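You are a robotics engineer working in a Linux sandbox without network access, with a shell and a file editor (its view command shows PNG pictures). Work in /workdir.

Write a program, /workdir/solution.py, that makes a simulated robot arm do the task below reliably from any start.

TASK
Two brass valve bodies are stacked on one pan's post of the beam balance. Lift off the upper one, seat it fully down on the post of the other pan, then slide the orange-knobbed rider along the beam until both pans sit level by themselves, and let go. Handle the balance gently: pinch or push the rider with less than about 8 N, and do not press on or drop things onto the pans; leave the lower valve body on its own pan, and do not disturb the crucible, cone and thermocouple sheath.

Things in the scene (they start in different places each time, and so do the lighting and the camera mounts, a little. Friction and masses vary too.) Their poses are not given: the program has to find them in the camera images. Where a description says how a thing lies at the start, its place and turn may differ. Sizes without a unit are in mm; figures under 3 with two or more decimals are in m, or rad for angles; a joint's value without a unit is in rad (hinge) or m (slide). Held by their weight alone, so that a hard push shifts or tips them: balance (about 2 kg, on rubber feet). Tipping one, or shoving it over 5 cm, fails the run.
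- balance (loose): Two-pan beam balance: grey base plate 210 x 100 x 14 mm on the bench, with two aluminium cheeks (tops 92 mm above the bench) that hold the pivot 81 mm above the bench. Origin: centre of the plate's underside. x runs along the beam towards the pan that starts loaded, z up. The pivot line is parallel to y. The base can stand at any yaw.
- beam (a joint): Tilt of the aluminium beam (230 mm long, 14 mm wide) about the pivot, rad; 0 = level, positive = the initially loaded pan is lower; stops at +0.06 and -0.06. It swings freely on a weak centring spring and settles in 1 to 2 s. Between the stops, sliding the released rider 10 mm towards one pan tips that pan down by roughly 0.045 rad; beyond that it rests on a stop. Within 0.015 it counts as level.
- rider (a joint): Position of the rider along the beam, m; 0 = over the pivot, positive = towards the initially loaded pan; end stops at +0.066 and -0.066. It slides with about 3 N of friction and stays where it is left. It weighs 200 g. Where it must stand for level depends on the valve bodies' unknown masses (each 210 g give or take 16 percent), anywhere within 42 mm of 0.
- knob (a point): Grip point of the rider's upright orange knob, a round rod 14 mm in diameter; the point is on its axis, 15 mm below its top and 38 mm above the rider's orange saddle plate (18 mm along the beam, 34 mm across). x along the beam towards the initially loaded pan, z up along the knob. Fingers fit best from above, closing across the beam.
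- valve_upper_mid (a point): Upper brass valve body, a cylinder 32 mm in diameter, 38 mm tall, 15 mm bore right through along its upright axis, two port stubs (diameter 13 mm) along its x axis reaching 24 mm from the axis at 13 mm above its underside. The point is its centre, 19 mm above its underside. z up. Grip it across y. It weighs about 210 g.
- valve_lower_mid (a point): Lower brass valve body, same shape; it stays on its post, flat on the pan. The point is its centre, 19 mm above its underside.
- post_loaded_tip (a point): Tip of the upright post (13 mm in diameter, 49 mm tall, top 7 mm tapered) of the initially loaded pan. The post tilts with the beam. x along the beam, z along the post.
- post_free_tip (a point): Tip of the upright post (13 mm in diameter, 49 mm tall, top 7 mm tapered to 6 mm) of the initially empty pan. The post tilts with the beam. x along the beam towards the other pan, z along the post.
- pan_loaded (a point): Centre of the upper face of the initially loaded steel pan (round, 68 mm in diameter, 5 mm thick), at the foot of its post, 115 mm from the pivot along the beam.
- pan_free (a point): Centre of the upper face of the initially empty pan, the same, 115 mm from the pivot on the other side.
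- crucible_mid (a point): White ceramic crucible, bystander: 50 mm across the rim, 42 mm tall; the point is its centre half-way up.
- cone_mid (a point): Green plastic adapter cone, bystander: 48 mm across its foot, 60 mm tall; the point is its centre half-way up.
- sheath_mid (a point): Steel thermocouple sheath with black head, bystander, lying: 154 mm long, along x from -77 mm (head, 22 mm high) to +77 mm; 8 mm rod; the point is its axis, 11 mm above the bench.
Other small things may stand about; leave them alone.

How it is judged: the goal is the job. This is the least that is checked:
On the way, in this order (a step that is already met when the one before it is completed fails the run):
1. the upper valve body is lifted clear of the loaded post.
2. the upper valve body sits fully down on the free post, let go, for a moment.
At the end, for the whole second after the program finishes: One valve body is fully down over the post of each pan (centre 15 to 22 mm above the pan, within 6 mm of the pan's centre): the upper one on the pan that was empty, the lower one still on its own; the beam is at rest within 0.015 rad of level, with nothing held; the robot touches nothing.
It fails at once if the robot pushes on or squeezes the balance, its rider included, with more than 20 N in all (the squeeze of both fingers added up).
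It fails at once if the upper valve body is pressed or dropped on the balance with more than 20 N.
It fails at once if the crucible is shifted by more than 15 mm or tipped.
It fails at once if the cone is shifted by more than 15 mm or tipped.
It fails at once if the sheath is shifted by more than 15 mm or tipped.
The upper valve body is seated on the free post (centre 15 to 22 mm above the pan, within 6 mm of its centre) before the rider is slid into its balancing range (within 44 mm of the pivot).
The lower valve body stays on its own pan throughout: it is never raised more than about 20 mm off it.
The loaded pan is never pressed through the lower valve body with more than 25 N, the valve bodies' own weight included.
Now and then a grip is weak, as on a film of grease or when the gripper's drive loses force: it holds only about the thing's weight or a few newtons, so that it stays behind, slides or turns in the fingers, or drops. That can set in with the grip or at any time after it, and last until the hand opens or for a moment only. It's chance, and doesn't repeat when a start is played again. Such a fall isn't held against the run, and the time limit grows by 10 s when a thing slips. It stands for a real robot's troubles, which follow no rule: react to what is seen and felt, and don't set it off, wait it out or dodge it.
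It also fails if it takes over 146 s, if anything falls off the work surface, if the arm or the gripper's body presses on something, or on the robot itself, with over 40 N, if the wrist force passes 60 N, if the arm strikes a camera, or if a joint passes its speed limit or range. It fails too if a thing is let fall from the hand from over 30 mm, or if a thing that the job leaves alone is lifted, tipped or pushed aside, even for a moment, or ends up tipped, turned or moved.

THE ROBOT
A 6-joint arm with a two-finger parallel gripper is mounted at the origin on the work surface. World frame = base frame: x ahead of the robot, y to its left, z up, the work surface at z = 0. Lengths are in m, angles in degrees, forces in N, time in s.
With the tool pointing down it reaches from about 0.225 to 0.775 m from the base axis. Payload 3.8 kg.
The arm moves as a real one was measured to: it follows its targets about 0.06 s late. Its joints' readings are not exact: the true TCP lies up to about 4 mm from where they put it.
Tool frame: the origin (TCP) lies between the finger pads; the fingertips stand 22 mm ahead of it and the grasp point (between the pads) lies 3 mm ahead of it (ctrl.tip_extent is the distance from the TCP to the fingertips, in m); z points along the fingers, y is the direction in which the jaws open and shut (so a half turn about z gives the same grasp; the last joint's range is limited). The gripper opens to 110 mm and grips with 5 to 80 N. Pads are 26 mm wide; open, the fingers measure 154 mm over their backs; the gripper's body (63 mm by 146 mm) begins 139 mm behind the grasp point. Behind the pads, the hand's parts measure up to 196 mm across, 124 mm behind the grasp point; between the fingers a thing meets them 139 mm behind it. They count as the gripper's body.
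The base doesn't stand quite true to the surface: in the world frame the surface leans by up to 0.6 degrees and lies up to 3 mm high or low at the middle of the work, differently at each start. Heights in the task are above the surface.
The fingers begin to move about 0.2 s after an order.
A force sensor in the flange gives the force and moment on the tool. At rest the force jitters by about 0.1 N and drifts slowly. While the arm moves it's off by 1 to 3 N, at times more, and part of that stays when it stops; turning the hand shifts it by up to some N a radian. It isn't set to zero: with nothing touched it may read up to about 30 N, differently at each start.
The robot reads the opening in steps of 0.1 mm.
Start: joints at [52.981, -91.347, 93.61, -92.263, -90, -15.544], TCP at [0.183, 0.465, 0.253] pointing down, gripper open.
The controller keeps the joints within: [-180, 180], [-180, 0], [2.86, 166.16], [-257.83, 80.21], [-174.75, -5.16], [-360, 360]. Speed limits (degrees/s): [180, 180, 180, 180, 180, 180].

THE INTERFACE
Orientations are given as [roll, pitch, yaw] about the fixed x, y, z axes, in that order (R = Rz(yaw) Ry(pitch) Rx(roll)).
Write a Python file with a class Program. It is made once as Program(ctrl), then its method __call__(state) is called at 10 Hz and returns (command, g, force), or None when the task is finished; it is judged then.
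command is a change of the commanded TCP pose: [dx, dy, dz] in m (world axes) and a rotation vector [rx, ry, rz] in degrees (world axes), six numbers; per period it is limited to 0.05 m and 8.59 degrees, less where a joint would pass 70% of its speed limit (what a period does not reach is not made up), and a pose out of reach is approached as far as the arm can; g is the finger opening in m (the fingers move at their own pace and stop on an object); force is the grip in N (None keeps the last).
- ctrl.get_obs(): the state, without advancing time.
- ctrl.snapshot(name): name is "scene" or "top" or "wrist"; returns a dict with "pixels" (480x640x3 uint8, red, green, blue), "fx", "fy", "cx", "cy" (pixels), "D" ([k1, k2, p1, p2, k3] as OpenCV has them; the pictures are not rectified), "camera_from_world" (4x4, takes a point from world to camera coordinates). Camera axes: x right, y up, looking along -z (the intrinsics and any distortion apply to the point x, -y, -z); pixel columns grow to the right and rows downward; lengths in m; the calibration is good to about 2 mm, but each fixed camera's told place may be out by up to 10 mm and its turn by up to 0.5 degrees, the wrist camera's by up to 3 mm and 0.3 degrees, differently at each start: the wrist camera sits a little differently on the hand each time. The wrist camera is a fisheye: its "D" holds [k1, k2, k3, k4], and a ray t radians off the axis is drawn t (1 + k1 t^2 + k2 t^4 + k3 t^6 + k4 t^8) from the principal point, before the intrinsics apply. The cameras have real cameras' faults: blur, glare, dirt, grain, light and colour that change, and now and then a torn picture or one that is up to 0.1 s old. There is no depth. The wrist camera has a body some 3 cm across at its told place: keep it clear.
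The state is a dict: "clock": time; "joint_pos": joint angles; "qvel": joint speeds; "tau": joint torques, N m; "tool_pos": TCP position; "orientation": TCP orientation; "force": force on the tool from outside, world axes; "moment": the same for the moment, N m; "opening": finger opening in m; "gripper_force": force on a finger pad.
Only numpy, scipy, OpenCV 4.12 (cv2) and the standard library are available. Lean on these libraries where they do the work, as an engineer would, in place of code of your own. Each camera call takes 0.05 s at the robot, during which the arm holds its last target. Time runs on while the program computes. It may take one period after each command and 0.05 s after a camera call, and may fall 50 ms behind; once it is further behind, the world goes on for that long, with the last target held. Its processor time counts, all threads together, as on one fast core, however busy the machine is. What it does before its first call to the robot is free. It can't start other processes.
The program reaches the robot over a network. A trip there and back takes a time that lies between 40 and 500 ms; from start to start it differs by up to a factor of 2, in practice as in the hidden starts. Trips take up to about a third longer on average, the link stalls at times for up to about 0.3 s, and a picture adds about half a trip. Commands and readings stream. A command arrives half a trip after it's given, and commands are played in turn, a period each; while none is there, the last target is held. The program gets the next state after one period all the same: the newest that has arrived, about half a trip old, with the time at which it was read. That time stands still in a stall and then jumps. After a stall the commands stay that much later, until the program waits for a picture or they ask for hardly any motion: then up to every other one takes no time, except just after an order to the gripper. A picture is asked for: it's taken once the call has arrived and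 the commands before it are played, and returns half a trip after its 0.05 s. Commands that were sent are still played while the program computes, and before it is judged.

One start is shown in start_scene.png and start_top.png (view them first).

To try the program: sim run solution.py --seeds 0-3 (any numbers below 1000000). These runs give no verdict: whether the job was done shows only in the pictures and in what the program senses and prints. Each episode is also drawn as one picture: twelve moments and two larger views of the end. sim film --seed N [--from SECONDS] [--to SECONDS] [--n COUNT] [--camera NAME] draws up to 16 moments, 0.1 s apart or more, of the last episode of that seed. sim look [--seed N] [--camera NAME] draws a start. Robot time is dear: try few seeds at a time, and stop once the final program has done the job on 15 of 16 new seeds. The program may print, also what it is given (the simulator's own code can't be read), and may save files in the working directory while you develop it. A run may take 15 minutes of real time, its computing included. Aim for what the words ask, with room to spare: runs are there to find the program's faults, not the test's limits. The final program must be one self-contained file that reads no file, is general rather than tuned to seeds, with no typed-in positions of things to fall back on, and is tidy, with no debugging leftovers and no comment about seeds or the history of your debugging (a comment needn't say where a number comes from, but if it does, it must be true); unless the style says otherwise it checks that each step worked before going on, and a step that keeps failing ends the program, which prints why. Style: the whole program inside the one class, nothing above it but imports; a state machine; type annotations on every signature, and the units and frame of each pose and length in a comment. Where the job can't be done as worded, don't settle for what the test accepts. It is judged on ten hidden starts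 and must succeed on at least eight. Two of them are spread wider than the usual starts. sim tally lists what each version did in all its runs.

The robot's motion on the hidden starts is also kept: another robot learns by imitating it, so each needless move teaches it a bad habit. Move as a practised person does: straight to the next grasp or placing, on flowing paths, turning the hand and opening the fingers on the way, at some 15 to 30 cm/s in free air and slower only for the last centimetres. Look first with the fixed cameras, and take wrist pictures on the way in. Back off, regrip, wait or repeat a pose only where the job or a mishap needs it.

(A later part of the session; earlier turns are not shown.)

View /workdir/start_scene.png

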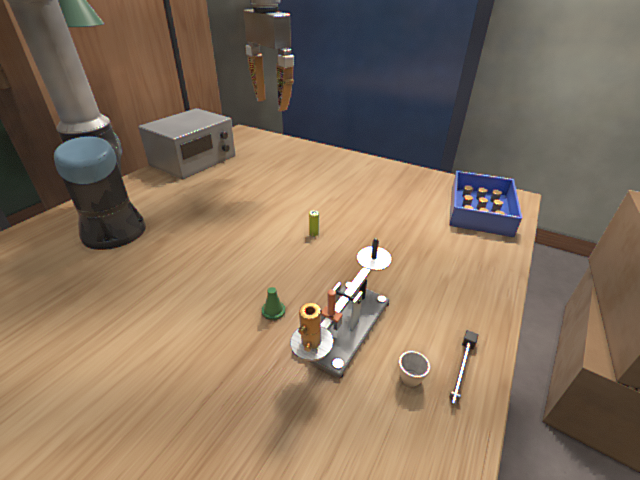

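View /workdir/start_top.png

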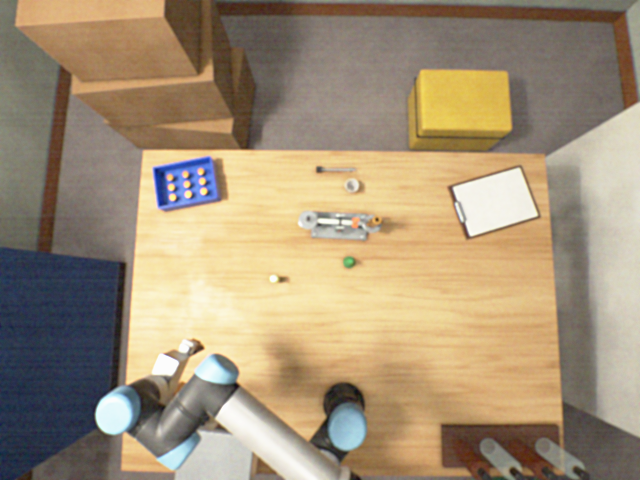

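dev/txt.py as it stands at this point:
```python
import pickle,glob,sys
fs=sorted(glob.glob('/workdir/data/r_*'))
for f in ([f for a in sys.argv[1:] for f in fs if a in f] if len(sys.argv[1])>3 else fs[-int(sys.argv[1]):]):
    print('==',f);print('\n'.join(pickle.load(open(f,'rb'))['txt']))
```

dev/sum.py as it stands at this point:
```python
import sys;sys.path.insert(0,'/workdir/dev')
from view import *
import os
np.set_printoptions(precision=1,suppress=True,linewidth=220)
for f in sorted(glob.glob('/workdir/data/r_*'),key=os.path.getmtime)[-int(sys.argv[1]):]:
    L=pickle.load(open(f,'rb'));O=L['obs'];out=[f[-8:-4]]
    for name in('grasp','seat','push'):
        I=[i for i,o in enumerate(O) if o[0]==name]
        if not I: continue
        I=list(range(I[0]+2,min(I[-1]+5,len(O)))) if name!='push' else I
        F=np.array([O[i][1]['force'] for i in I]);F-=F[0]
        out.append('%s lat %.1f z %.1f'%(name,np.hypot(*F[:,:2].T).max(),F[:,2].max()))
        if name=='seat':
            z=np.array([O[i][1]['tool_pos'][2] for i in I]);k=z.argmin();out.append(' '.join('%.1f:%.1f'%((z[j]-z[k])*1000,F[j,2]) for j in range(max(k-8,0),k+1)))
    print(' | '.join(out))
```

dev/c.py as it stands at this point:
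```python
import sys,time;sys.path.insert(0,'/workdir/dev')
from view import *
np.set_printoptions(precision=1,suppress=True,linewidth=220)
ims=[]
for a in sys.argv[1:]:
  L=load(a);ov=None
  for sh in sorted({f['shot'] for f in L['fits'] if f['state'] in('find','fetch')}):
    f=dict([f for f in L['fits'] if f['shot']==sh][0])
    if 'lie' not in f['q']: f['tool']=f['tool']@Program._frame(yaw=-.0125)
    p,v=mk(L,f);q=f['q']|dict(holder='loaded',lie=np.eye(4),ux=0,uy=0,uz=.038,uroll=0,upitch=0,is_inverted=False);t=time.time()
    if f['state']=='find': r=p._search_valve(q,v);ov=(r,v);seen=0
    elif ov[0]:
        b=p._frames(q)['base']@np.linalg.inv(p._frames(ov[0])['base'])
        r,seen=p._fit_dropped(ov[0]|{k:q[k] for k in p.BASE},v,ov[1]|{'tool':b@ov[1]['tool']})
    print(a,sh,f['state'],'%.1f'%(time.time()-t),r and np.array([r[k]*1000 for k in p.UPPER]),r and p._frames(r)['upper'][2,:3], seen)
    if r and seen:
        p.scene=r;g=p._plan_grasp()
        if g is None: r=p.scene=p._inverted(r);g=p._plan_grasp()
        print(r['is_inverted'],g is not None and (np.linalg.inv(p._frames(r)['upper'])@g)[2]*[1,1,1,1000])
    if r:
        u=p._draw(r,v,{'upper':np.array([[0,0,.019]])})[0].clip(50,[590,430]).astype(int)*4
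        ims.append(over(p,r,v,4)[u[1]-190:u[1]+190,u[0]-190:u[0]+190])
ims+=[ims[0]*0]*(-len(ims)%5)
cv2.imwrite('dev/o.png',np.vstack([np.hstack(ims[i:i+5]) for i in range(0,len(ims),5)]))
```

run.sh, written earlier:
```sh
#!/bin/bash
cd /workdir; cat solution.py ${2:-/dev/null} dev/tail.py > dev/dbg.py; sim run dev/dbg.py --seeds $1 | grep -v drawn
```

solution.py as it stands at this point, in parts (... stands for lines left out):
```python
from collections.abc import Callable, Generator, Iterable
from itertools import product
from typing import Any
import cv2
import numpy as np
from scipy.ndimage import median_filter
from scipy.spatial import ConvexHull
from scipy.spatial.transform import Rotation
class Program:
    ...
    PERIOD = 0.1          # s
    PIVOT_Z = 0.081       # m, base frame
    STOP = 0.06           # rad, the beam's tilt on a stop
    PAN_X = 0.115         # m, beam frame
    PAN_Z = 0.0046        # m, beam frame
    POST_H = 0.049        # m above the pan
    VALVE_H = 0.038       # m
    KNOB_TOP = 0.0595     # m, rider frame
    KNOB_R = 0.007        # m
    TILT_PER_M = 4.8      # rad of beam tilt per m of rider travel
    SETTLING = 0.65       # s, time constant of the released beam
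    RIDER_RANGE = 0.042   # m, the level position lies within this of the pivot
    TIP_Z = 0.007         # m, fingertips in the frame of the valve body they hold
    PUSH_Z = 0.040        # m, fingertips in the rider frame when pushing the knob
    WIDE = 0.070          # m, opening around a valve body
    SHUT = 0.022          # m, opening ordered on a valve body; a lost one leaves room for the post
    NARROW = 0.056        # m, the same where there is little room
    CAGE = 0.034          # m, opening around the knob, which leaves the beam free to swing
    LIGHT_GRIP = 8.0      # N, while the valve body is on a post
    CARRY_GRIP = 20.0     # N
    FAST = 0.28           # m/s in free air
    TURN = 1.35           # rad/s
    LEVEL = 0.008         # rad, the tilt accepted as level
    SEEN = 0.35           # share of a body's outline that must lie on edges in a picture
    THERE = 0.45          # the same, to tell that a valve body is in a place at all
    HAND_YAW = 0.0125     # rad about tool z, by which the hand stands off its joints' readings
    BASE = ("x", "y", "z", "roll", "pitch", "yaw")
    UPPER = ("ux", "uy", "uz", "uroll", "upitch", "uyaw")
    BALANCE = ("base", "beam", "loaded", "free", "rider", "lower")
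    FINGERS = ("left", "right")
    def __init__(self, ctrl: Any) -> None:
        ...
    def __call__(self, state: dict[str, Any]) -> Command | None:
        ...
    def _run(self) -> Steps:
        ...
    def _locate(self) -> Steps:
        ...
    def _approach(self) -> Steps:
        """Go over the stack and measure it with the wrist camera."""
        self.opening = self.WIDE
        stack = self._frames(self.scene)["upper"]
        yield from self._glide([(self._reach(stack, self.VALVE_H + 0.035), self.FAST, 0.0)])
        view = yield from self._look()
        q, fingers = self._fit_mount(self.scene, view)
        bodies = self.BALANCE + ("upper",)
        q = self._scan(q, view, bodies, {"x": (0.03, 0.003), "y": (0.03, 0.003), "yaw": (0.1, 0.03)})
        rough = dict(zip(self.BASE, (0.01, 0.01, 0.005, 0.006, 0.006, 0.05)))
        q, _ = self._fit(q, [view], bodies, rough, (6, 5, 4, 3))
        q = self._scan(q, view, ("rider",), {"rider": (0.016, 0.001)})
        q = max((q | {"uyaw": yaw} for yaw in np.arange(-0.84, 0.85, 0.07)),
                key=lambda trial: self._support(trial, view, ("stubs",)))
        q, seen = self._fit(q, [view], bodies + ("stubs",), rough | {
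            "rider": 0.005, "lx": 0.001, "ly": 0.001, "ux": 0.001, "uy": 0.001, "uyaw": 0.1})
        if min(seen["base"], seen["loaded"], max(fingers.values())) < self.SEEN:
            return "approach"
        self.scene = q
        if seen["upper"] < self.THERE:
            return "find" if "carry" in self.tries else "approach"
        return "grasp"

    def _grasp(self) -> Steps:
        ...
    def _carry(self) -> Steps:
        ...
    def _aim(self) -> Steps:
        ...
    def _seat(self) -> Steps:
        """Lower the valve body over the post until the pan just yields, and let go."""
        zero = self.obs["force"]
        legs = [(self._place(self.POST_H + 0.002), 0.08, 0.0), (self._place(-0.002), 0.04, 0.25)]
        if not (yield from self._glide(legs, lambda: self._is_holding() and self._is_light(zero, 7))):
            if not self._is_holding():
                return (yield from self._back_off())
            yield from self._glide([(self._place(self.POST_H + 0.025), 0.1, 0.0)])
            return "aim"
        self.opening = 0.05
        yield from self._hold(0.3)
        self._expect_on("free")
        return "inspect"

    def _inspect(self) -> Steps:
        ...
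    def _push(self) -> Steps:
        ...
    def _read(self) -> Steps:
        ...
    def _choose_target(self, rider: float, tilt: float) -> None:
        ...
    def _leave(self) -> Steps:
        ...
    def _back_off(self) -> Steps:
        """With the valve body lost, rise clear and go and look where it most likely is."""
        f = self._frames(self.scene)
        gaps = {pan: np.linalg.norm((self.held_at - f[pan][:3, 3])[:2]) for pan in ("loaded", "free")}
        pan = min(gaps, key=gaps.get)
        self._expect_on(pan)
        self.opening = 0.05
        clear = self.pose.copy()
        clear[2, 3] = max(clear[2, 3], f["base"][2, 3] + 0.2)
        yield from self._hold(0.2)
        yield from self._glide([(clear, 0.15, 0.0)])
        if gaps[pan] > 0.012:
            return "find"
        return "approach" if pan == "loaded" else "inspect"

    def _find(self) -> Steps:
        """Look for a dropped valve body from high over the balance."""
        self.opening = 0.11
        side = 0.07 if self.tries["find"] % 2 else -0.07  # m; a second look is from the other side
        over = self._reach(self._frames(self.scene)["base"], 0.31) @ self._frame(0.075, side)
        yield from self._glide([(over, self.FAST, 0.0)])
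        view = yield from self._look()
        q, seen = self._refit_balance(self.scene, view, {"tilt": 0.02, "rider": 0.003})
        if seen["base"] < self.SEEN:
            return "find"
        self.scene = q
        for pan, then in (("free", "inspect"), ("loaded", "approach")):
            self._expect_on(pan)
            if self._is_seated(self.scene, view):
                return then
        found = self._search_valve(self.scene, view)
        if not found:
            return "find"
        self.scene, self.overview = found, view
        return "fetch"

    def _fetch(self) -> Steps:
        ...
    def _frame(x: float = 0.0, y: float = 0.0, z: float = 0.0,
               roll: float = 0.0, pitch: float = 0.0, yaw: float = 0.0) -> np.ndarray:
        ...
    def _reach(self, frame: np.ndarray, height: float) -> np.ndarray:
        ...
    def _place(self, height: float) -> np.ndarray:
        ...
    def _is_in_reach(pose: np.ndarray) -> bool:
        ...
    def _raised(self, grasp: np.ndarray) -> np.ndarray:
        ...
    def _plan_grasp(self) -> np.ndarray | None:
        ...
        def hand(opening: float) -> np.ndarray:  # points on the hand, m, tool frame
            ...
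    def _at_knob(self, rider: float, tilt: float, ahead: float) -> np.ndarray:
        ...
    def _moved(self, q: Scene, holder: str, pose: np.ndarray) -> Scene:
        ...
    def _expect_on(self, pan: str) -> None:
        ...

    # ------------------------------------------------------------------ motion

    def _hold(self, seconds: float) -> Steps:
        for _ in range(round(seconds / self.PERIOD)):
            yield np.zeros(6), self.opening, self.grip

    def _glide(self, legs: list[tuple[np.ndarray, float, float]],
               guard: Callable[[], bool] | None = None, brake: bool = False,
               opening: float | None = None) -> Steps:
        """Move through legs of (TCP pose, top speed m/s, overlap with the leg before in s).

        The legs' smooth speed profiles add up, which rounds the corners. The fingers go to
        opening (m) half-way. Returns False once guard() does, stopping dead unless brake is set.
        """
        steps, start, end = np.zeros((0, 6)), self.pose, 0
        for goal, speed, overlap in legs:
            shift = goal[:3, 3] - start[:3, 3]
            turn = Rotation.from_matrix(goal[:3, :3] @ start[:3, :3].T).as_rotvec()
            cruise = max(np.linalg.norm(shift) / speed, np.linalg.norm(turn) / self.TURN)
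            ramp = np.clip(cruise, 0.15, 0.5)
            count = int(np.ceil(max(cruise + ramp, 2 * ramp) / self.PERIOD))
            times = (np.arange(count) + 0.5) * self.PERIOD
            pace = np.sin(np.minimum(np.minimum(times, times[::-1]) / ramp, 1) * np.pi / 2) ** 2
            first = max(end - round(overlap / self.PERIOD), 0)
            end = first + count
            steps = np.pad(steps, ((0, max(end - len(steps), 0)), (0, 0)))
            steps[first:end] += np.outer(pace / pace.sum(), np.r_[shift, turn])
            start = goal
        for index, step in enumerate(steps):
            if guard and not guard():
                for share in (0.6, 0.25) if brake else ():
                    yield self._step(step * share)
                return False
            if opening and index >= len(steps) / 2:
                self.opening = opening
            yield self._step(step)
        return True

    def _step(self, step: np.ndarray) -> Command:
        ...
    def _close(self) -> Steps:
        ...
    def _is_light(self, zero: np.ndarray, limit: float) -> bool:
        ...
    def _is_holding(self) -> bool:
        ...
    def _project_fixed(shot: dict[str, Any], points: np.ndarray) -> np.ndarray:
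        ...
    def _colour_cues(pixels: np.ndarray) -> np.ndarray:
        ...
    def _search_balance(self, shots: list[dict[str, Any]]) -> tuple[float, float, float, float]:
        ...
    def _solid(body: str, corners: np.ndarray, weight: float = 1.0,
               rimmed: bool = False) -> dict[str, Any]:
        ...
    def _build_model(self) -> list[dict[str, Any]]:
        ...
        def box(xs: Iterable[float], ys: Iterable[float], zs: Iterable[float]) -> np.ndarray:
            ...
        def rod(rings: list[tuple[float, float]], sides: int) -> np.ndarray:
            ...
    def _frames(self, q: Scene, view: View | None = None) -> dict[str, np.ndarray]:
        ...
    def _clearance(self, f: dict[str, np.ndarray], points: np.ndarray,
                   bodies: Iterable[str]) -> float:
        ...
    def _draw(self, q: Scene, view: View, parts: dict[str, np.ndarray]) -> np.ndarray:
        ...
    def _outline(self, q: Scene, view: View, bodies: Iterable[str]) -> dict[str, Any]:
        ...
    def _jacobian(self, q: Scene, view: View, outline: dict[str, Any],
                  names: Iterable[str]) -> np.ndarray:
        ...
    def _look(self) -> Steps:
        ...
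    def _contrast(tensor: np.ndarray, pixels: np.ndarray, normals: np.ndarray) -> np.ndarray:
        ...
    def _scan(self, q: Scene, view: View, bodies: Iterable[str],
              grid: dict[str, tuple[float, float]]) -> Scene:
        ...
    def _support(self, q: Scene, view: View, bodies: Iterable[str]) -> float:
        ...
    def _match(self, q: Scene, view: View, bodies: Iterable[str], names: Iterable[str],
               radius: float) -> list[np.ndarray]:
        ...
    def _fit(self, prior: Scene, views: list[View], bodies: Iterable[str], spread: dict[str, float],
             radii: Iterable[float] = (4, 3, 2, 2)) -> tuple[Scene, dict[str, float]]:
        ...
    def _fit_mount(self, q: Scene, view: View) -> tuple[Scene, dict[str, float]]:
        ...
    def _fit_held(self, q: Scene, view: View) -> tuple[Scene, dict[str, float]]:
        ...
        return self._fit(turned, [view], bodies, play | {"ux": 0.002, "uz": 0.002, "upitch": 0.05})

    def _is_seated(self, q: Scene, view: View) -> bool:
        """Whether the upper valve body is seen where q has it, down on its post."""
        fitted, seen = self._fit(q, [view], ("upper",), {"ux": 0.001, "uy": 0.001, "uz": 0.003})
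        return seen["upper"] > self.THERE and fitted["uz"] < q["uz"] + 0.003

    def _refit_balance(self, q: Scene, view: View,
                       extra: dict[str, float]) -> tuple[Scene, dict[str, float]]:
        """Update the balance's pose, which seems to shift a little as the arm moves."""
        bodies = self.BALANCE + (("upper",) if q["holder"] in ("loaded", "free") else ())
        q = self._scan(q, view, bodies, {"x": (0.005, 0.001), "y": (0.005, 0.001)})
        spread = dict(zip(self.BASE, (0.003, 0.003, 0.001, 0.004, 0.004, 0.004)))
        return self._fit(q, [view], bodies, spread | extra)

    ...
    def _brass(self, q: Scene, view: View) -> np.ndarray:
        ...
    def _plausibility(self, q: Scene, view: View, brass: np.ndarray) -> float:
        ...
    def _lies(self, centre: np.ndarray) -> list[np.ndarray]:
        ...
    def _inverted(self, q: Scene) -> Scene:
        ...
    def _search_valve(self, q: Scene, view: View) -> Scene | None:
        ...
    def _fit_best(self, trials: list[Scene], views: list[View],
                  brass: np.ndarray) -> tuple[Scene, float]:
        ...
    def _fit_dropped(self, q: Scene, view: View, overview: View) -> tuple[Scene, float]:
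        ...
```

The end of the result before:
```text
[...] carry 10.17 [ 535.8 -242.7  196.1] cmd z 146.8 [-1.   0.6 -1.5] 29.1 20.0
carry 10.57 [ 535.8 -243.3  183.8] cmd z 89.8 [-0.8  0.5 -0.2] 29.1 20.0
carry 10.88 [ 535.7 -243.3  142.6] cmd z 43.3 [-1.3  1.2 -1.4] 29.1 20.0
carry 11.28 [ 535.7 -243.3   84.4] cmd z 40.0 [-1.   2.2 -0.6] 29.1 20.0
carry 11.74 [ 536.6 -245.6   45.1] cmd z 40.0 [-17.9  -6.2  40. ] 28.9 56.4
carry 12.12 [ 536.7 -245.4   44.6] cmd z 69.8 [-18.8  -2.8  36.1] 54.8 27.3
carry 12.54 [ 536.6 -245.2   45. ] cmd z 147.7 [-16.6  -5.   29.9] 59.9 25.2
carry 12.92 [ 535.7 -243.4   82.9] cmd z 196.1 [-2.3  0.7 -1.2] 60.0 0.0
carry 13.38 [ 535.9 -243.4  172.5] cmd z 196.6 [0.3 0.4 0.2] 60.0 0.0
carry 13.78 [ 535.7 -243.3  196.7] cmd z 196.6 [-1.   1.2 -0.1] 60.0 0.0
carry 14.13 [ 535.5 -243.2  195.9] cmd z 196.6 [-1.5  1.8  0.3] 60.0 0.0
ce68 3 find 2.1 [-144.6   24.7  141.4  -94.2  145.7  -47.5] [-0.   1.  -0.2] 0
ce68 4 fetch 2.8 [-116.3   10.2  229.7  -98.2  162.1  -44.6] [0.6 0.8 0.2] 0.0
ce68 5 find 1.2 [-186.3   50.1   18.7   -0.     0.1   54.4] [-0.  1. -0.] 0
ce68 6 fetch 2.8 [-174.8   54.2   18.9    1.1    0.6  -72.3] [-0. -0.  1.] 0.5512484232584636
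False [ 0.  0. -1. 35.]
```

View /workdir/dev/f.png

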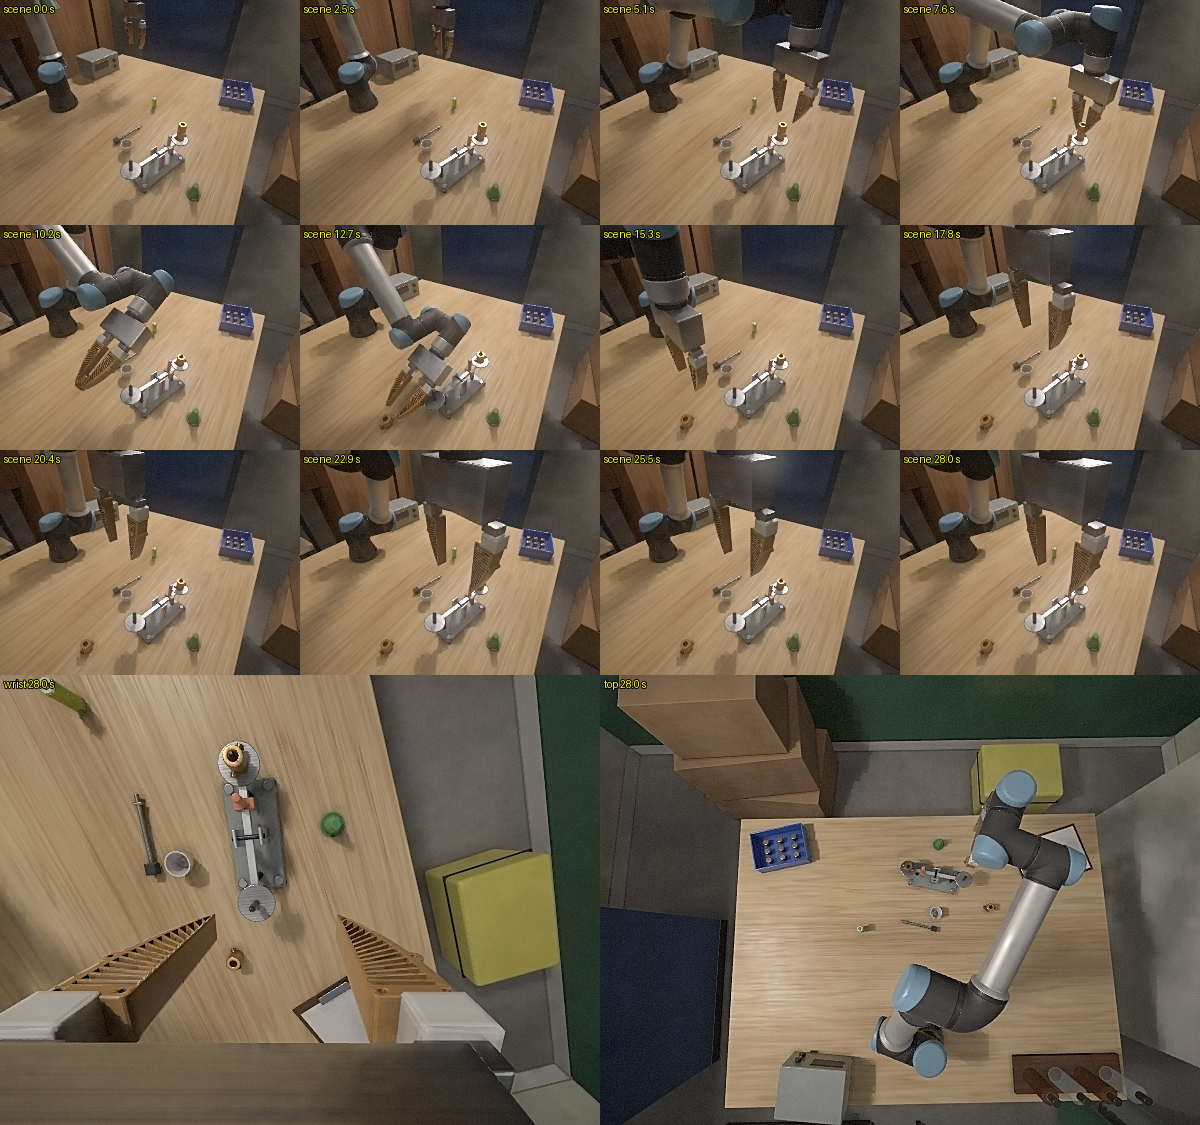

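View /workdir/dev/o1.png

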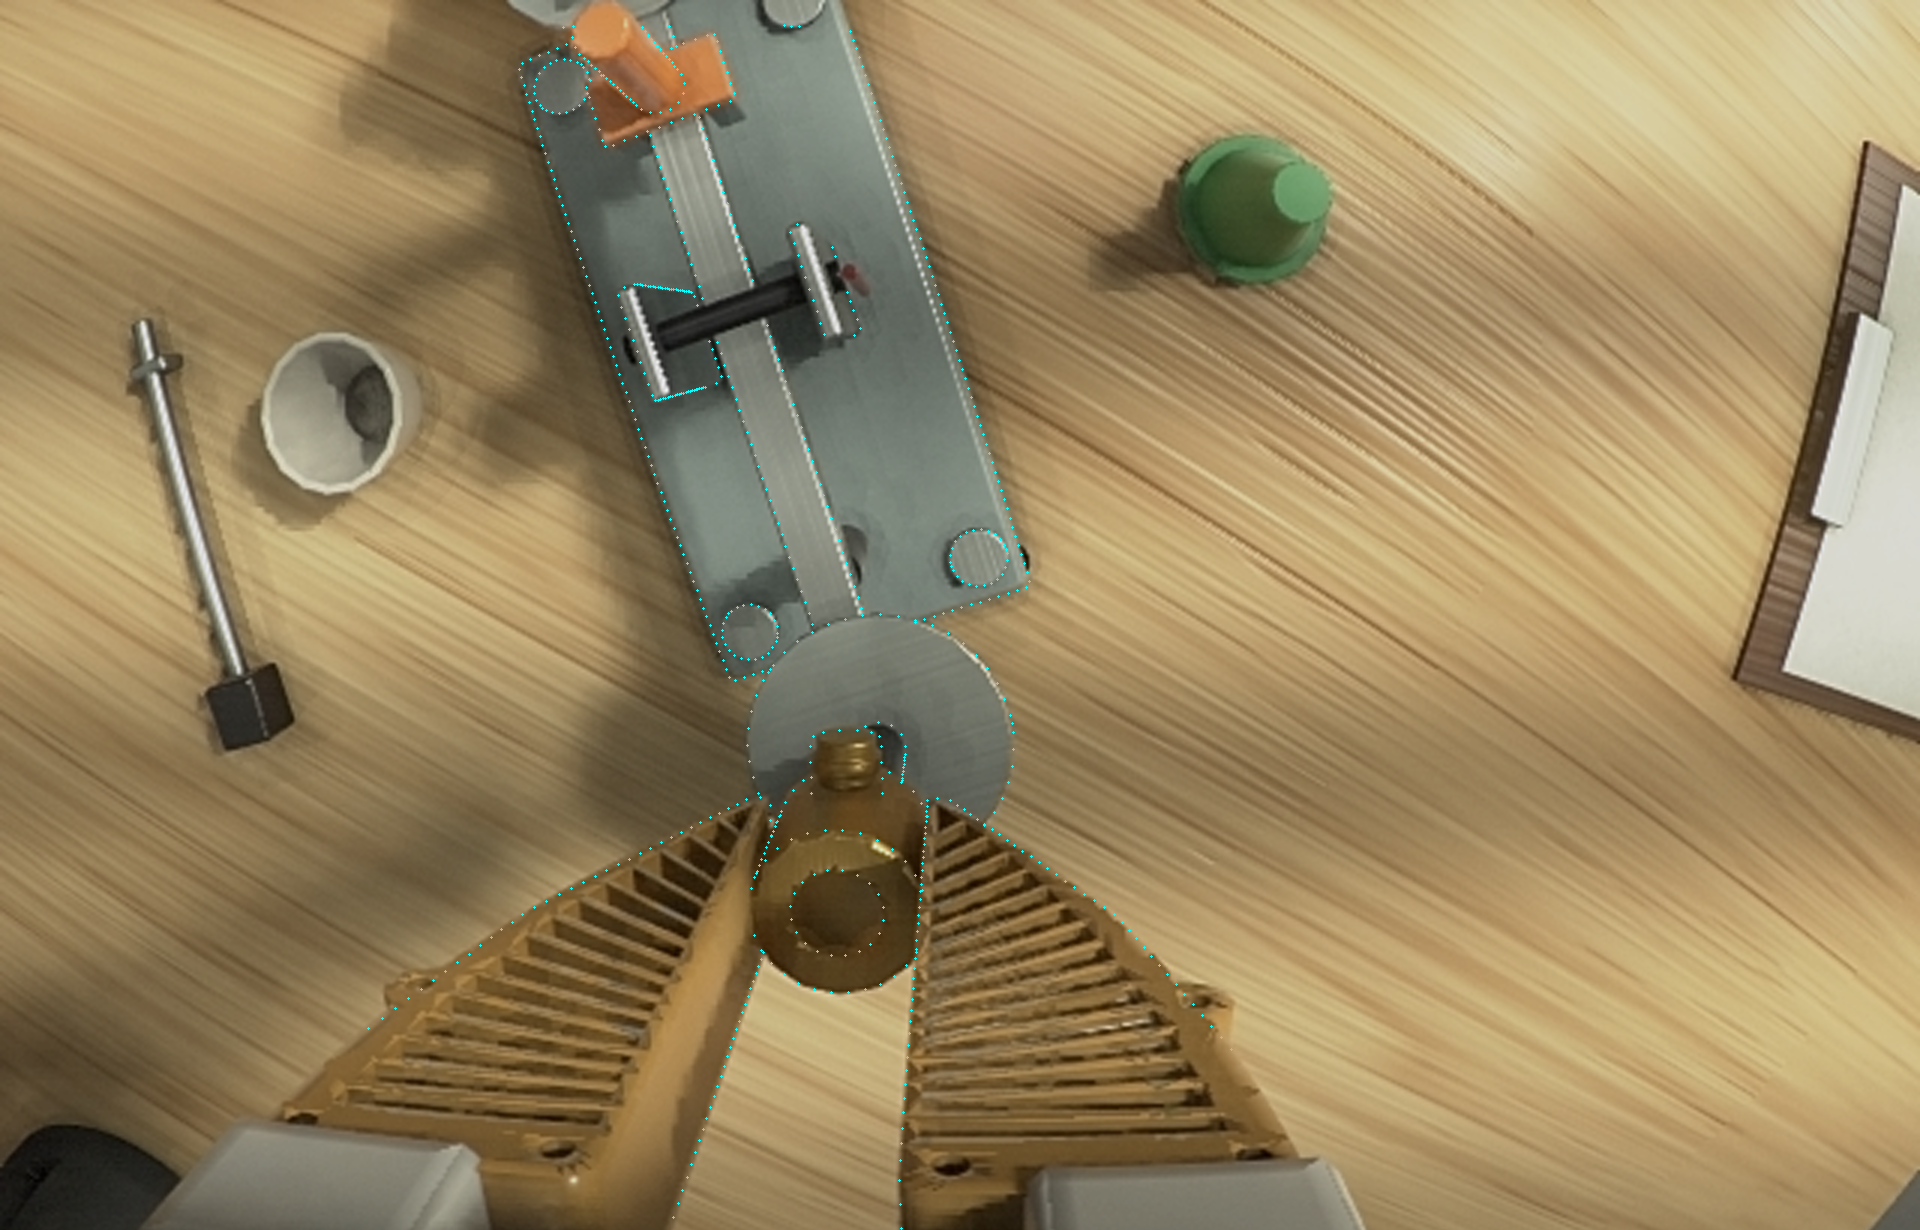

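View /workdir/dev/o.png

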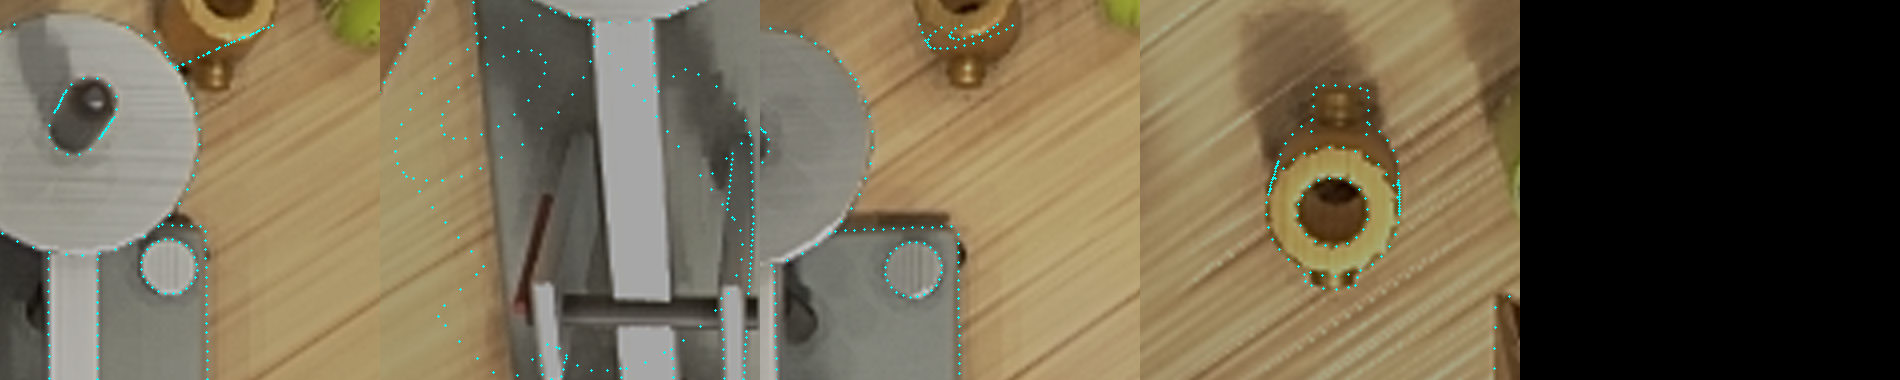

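```bash
cd /workdir; python3 - <<'E'
s=open('solution.py').read()
def R(a,b):
    global s
    assert a in s,a
    s=s.replace(a,b)
def SEC(a,b,new):
    global s
    i=s.index(a);j=s.index(b,i) if b else len(s);s=s[:i]+new+s[j:]
R('''        self.opening = 0.05
        yield from self._hold(0.3)
        self._expect_on("free")''','''        for depth in (-0.004, -0.006):  # m; the pan takes the weight, some 2 N, when it is reached
            yield from self._arrive()
            if self.obs["force"][2] - zero[2] > 1.5:
                break
            yield from self._glide([(self._place(depth), 0.02, 0.0)])
        self.opening = 0.05
        yield from self._hold(0.3)
        self._expect_on("free")''')
R('''    def _glide(''','''    def _arrive(self) -> Steps:
        """Hold until the readings, which lag by the network's trip, show the commanded place."""
        for _ in range(12):
            if np.linalg.norm(self.obs["tool_pos"] - self.pose[:3, 3]) < 0.0005:
                return
            yield from self._hold(self.PERIOD)

    def _glide(''')
SEC('''        bodies = self.BALANCE + ("upper",)
        q = self._scan(q, view, bodies, {"x": (0.03''','''        q = self._scan(q, view, ("rider",), {"rider": (0.016''','''        bodies = self.BALANCE + ("upper",)
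        q = self._lock_on(q, view, bodies)
''')
R('''bodies + ("stubs",), rough | {''','''bodies + ("stubs",), self.ROUGH | {''')
R('''    UPPER = (''','''    ROUGH = dict(zip(BASE, (0.01, 0.01, 0.005, 0.006, 0.006, 0.05)))  # m, rad: error unseen\n    UPPER = (''')
R("m, rad: error unseen","m, rad: spread at first")
R('''    def _refit_balance(''','''    def _lock_on(self, q: Scene, view: View, bodies: tuple[str, ...]) -> Scene:
        """Find the balance when q may be some centimetres out."""
        grid = {"x": (0.03, 0.003), "y": (0.03, 0.003), "yaw": (0.1, 0.03)}
        q = self._scan(q, view, bodies, grid)
        return self._fit(q, [view], bodies, self.ROUGH, (6, 5, 4, 3))[0]

    def _refit_balance(''')
SEC('''        side = 0.07 if''','''        if seen["base"] < self.SEEN:
            return "find"''','''        stands = ((0.075, 0.07), (-0.05, -0.07), (0.16, 0.0))  # m, tool frame: one for each look
        over = self._reach(self._frames(self.scene)["base"], 0.31)
        over = over @ self._frame(*stands[(self.tries["find"] - 1) % len(stands)])
        yield from self._glide([(over, self.FAST, 0.0)])
        view = yield from self._look()
        q = self._lock_on(self.scene, view, self.BALANCE)
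        q, seen = self._refit_balance(q, view, {"tilt": 0.02, "rider": 0.003})
''')
open('solution.py','w').write(s)
E
cat > dev/inj2.py <<'E'

_P0=Program
class Program(_P0):
    def _carry(s):
        if s.tries['carry']>1: return (yield from super()._carry())
        s.grip=20
        B=s._frames(s.scene)['base']
        spot=min(((B@[x,0,0,1])[:3] for x in(-.25,.25)),key=lambda p:abs(np.hypot(*p[:2])-.5))
        up=s._raised(s.pose);a=up.copy();a[:2,3]=spot[:2]
        b=max((a@s._frame(roll=k*.85) for k in(-1,1)),key=lambda T:T[:2,2]@spot[:2]);c=b.copy();c[2,3]=.06
        yield from s._glide([(up,.15,0),(a,.28,.2),(b,.28,.3),(c,.15,0)])
        s.opening=.08
        yield from s._hold(1.)
        yield from s._glide([(b,.2,0),(a,.2,0)])
        s._expect_on('loaded')
        return 'find'
E
dev/run.sh 39-40 dev/inj2.py; python3 dev/txt.py 2 | cut -c1-200 | grep -v "tilt=.*low.*upp\|^   .* ux=.*uroll"; python3 dev/sum.py 2; python3 dev/c.py $(ls -t data | head -2 | sed 's/.*_//;s/.pkl//')
```

View /workdir/dev/o.png

```text
seed 39: stopped at 11.67 s: the arm or the gripper's body pressed on something with over 40 N (11.67 s, 0.22 s of it while the program computed)
  peaks (forces smoothed over 0.04 s; joint_speed as a share of its limit): {'wrist_N': 9.3, 'joint_speed': 0.41}
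seed 40: ran (55.67 s, 3.28 s of it while the program computed)
  peaks (forces smoothed over 0.04 s; joint_speed as a share of its limit): {'wrist_N': 5.13, 'joint_speed': 0.42}
  printed:
    done: the valve body is moved and the beam is level
    data/r_220862_fcbd.pkl locate approach grasp carry find fetch find fetch carry aim seat inspect push read push read leave | tilt 0.0017 
2 run
== /workdir/data/r_220321_fcba.pkl
0.0 LOCATE op 110.6 gf 0.0 
0.0 APPROACH op 110.6 gf 0.0 
   4.9 mx=-1.2 my=-0.5 mz=-3.2 | lef 0.65 rig 0.59
   4.9 x=657.4 y=-61.9 z=-1.8 roll=-2.0 pitch=18.7 yaw=1258.1 | bas 0.63 bea 0.79 loa 0.61 fre 0.72 rid 0.36 low 0.52 upp 0.67
   4.9 x=657.3 y=-61.9 z=-2.0 roll=-1.2 pitch=17.5 yaw=1258.5 rider=53.6 lx=0.1 ly=-0.5 ux=0.4 uy=0.2 uyaw=105.1 | bas 0.64 bea 0.81 loa 0.64 fre 0.72 rid 0.73 low 0.51 upp 0.74 stu 0.48
4.9 GRASP op 70.0 gf 0.0 
7.2 CARRY op 29.9 gf 8.0 
14.4 FIND op 60.0 gf 0.0 
16.6 FIND op 110.0 gf 0.0 
18.6 FIND op 110.0 gf 0.0 
20.7 FIND op 110.0 gf 0.0 
22.4 FIND op 110.0 gf 0.0 
24.4 FIND op 110.0 gf 0.0 
END find 25.6
== /workdir/data/r_220862_fcbd.pkl
0.0 LOCATE op 110.6 gf 0.0 
0.0 APPROACH op 110.6 gf 0.0 
   4.7 mx=-1.7 my=-1.6 mz=-5.6 | lef 0.66 rig 0.64
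   4.7 x=604.1 y=-17.2 z=2.4 roll=1.1 pitch=-6.8 yaw=3557.2 | bas 0.78 bea 0.90 loa 0.76 fre 0.00 rid 0.32 low 0.51 upp 0.64
   4.7 x=604.1 y=-17.3 z=2.8 roll=2.1 pitch=-12.6 yaw=3556.6 rider=58.7 lx=-0.5 ly=0.4 ux=0.3 uy=0.3 uyaw=-372.5 | bas 0.77 bea 0.92 loa 0.79 fre 0.00 rid 0.80 low 0.59 upp 0.61 stu 0.42
4.7 GRASP op 70.0 gf 0.0 
6.8 CARRY op 29.8 gf 8.0 
14.3 FIND op 80.0 gf 0.0 
   16.5 x=604.6 y=-17.6 z=2.7 roll=4.0 pitch=-15.5 yaw=3556.4 | bas 0.82 bea 0.91 loa 0.78 fre 0.63 rid 0.73 low 0.49
   16.5 ux=1.0 uy=-0.1 uz=-2.2 | upp 0.15
   16.5 ux=0.3 uy=-0.2 uz=37.9 | upp 0.32
16.5 FETCH op 110.0 gf 0.0 
   19.4 x=606.1 y=-15.6 z=3.8 roll=8.4 pitch=-12.3 yaw=3557.6 | bas 0.71 bea 0.82 loa 0.65 fre 0.70 rid 0.64 low 0.60
19.4 FIND op 70.0 gf 0.0 
   23.4 x=603.9 y=-17.8 z=2.3 roll=-0.1 pitch=-17.9 yaw=3557.3 | bas 0.69 bea 0.84 loa 0.76 fre 0.86 rid 0.73 low 0.78
   23.4 x=603.9 y=-17.8 z=2.3 roll=0.1 pitch=-17.9 yaw=3557.7 tilt=58.1 rider=58.2 | bas 0.70 bea 0.84 loa 0.75 fre 0.84 rid 0.74 low 0.78
   23.4 ux=-1.2 uy=0.6 uz=-2.4 | upp 0.08
   23.4 ux=-0.1 uy=0.2 uz=37.1 | upp 0.14
23.4 FETCH op 110.0 gf 0.0 
   26.6 x=603.0 y=-16.8 z=2.4 roll=2.9 pitch=-10.5 yaw=3559.1 | bas 0.75 bea 0.61 loa 0.68 fre 0.00 rid 0.00 low 0.61
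30.3 CARRY op 29.9 gf 8.0 
33.6 AIM op 28.5 gf 20.0 
   34.6 x=605.0 y=-17.2 z=3.3 roll=3.8 pitch=-12.5 yaw=3556.6 | bas 0.63 bea 0.48 loa 0.09 fre 0.73 rid 0.02 low 0.00
   34.6 uy=-0.5 upitch=2.9 uz=-17.7 | upp 0.61 stu 0.34
   34.6 uy=-0.4 upitch=-1.8 ux=-0.7 uz=-16.0 | upp 0.60 stu 0.34
34.6 SEAT op 29.9 gf 8.0 
38.6 INSPECT op 29.9 gf 8.0 
   41.6 x=604.9 y=-17.8 z=2.7 roll=-0.5 pitch=-9.4 yaw=3555.4 rider=58.6 | bas 0.70 bea 0.90 loa 0.73 fre 0.75 rid 0.58 low 0.54 upp 0.80
   41.6 ux=-0.7 uy=0.0 uz=-1.1 | upp 0.84
41.6 PUSH op 34.0 gf 0.0 target 0.0
45.7 READ op 34.0 gf 0.0 
48.5 PUSH op 34.0 gf 0.0 target 3.5
50.7 READ op 34.0 gf 0.0 
53.2 LEAVE op 34.0 gf 0.0 
END done: the valve body is moved and the beam is level 53.9
b80e | grasp lat 4.2 z 2.5 | seat lat 1.7 z 2.5 | 17.2:0.8 14.4:0.2 10.0:0.1 7.8:0.3 2.8:-0.3 1.0:-0.1 0.3:0.2 0.0:0.2 0.0:0.3 | push lat 5.4 z 4.2
fcbd | grasp lat 1.2 z 2.3 | seat lat 1.4 z 3.4 | 1.8:0.5 1.5:0.4 0.6:3.1 0.2:3.2 0.1:3.3 0.0:3.4 0.1:3.4 0.0:3.3 0.0:3.4 | push lat 4.5 z 5.2
fcbd 3 find 1.2 [  29.6 -309.7   21.2   -0.     0.1  -53.7] [0. 1. 0.] 0
fcbd 4 fetch 2.9 [  34.1 -313.6   22.4   -0.8   -0.4    4.4] [ 0.  0. -1.] 0.3318396432059152
True [ 0.  0. -1. 35.]
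fcbd 5 find 1.3 [263.8  42.2  19.8  -0.6  -0.3  -9.1] [ 0. -0.  1.] 0
fcbd 6 fetch 3.2 [266.   41.4  16.9   0.8   0.1  45.2] [-0. -0.  1.] 0.7217862488793545
False [-0.  0. -1. 35.]
b80e 3 find 2.5 [119.8  -0.3 131.2  19.7  62.   -3.4] [-0.1  0.   1. ] 0
```

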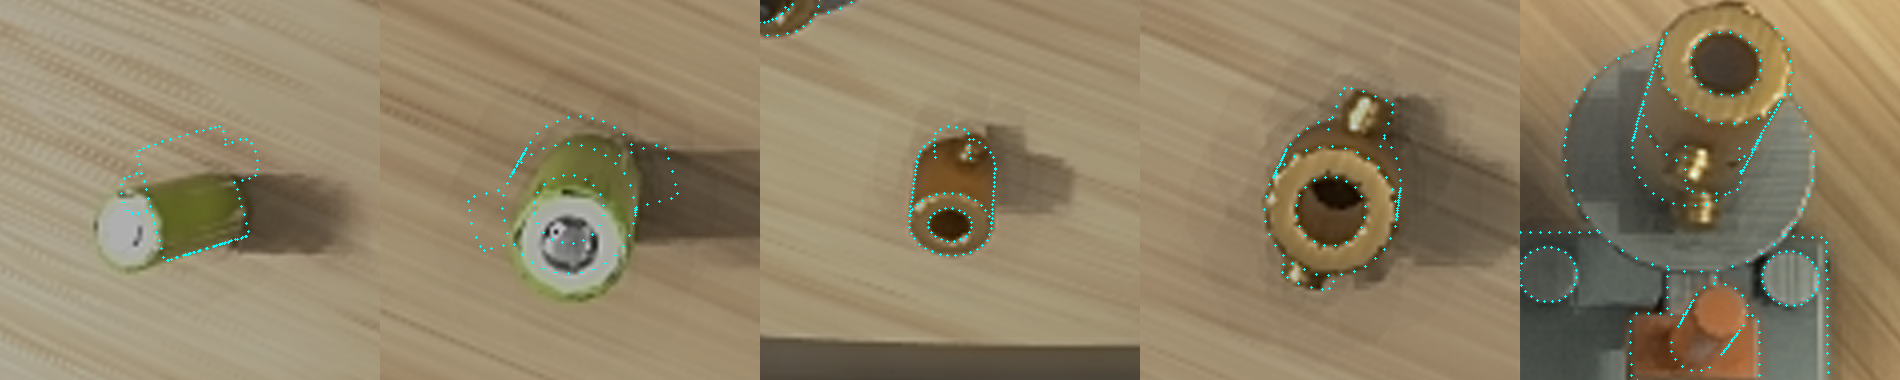

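```bash
cd /workdir; cp pics/$(ls -t pics | grep _39.png | head -1) dev/f.png; sim tally | tail -30
```

View /workdir/dev/f.png

```text
version 1, dev/probe.py: 2 runs, on seeds 0-1; peak wrist force 0 N, highest fall 0 mm, largest shift of a thing to be left alone 0 mm
version 2, dev/survey.py: 2 runs, on seeds 2-3; peak wrist force 5 N, highest fall 0 mm, largest shift of a thing to be left alone 0 mm
version 3, dev/dbg.py: 2 runs, on seeds 2-3; peak wrist force 5 N, highest fall 0 mm, largest shift of a thing to be left alone 0 mm
version 4, dev/dbg.py: 8 runs, on seeds 10-17; peak wrist force 5 N, highest fall 0 mm, largest shift of a thing to be left alone 0 mm
version 5, dev/dbg.py: 1 runs, on seeds 20; peak wrist force 5 N, highest fall 0 mm, largest shift of a thing to be left alone 0 mm
version 6, dev/dbg.py: 6 runs, on seeds 21-26; peak wrist force 4 N, highest fall 69 mm, largest shift of a thing to be left alone 0 mm
version 7, dev/dbg.py: 4 runs, on seeds 27-30; peak wrist force 5 N, highest fall 69 mm, largest shift of a thing to be left alone 18 mm
version 8, dev/dbg.py: 3 runs, on seeds 31-33; peak wrist force 6 N, highest fall 66 mm, largest shift of a thing to be left alone 87 mm
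version 9, dev/dbg.py: 1 runs, on seeds 34; peak wrist force 5 N, highest fall 22 mm, largest shift of a thing to be left alone 0 mm
version 10, dev/dbg.py: 1 runs, on seeds 35; peak wrist force 5 N, highest fall 0 mm, largest shift of a thing to be left alone 0 mm
version 11, dev/dbg.py: 3 runs, on seeds 36-38; peak wrist force 46 N, highest fall 4 mm, largest shift of a thing to be left alone 30 mm
version 12, dev/dbg.py: 2 runs, on seeds 39-40; peak wrist force 9 N, highest fall 4 mm, largest shift of a thing to be left alone 0 mm
The program as it stands hasn't run.
```

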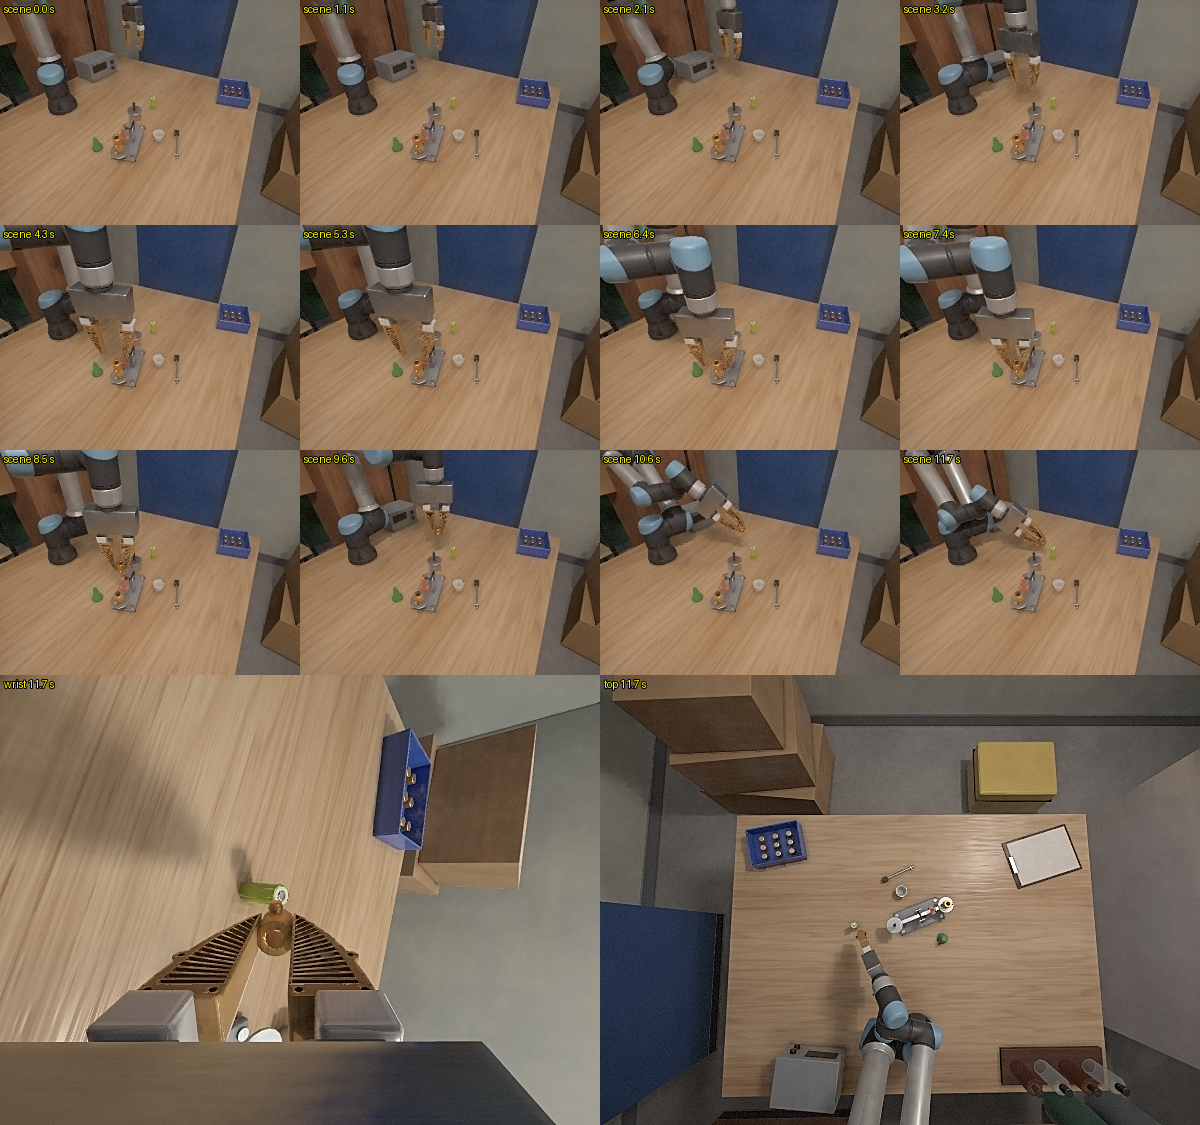

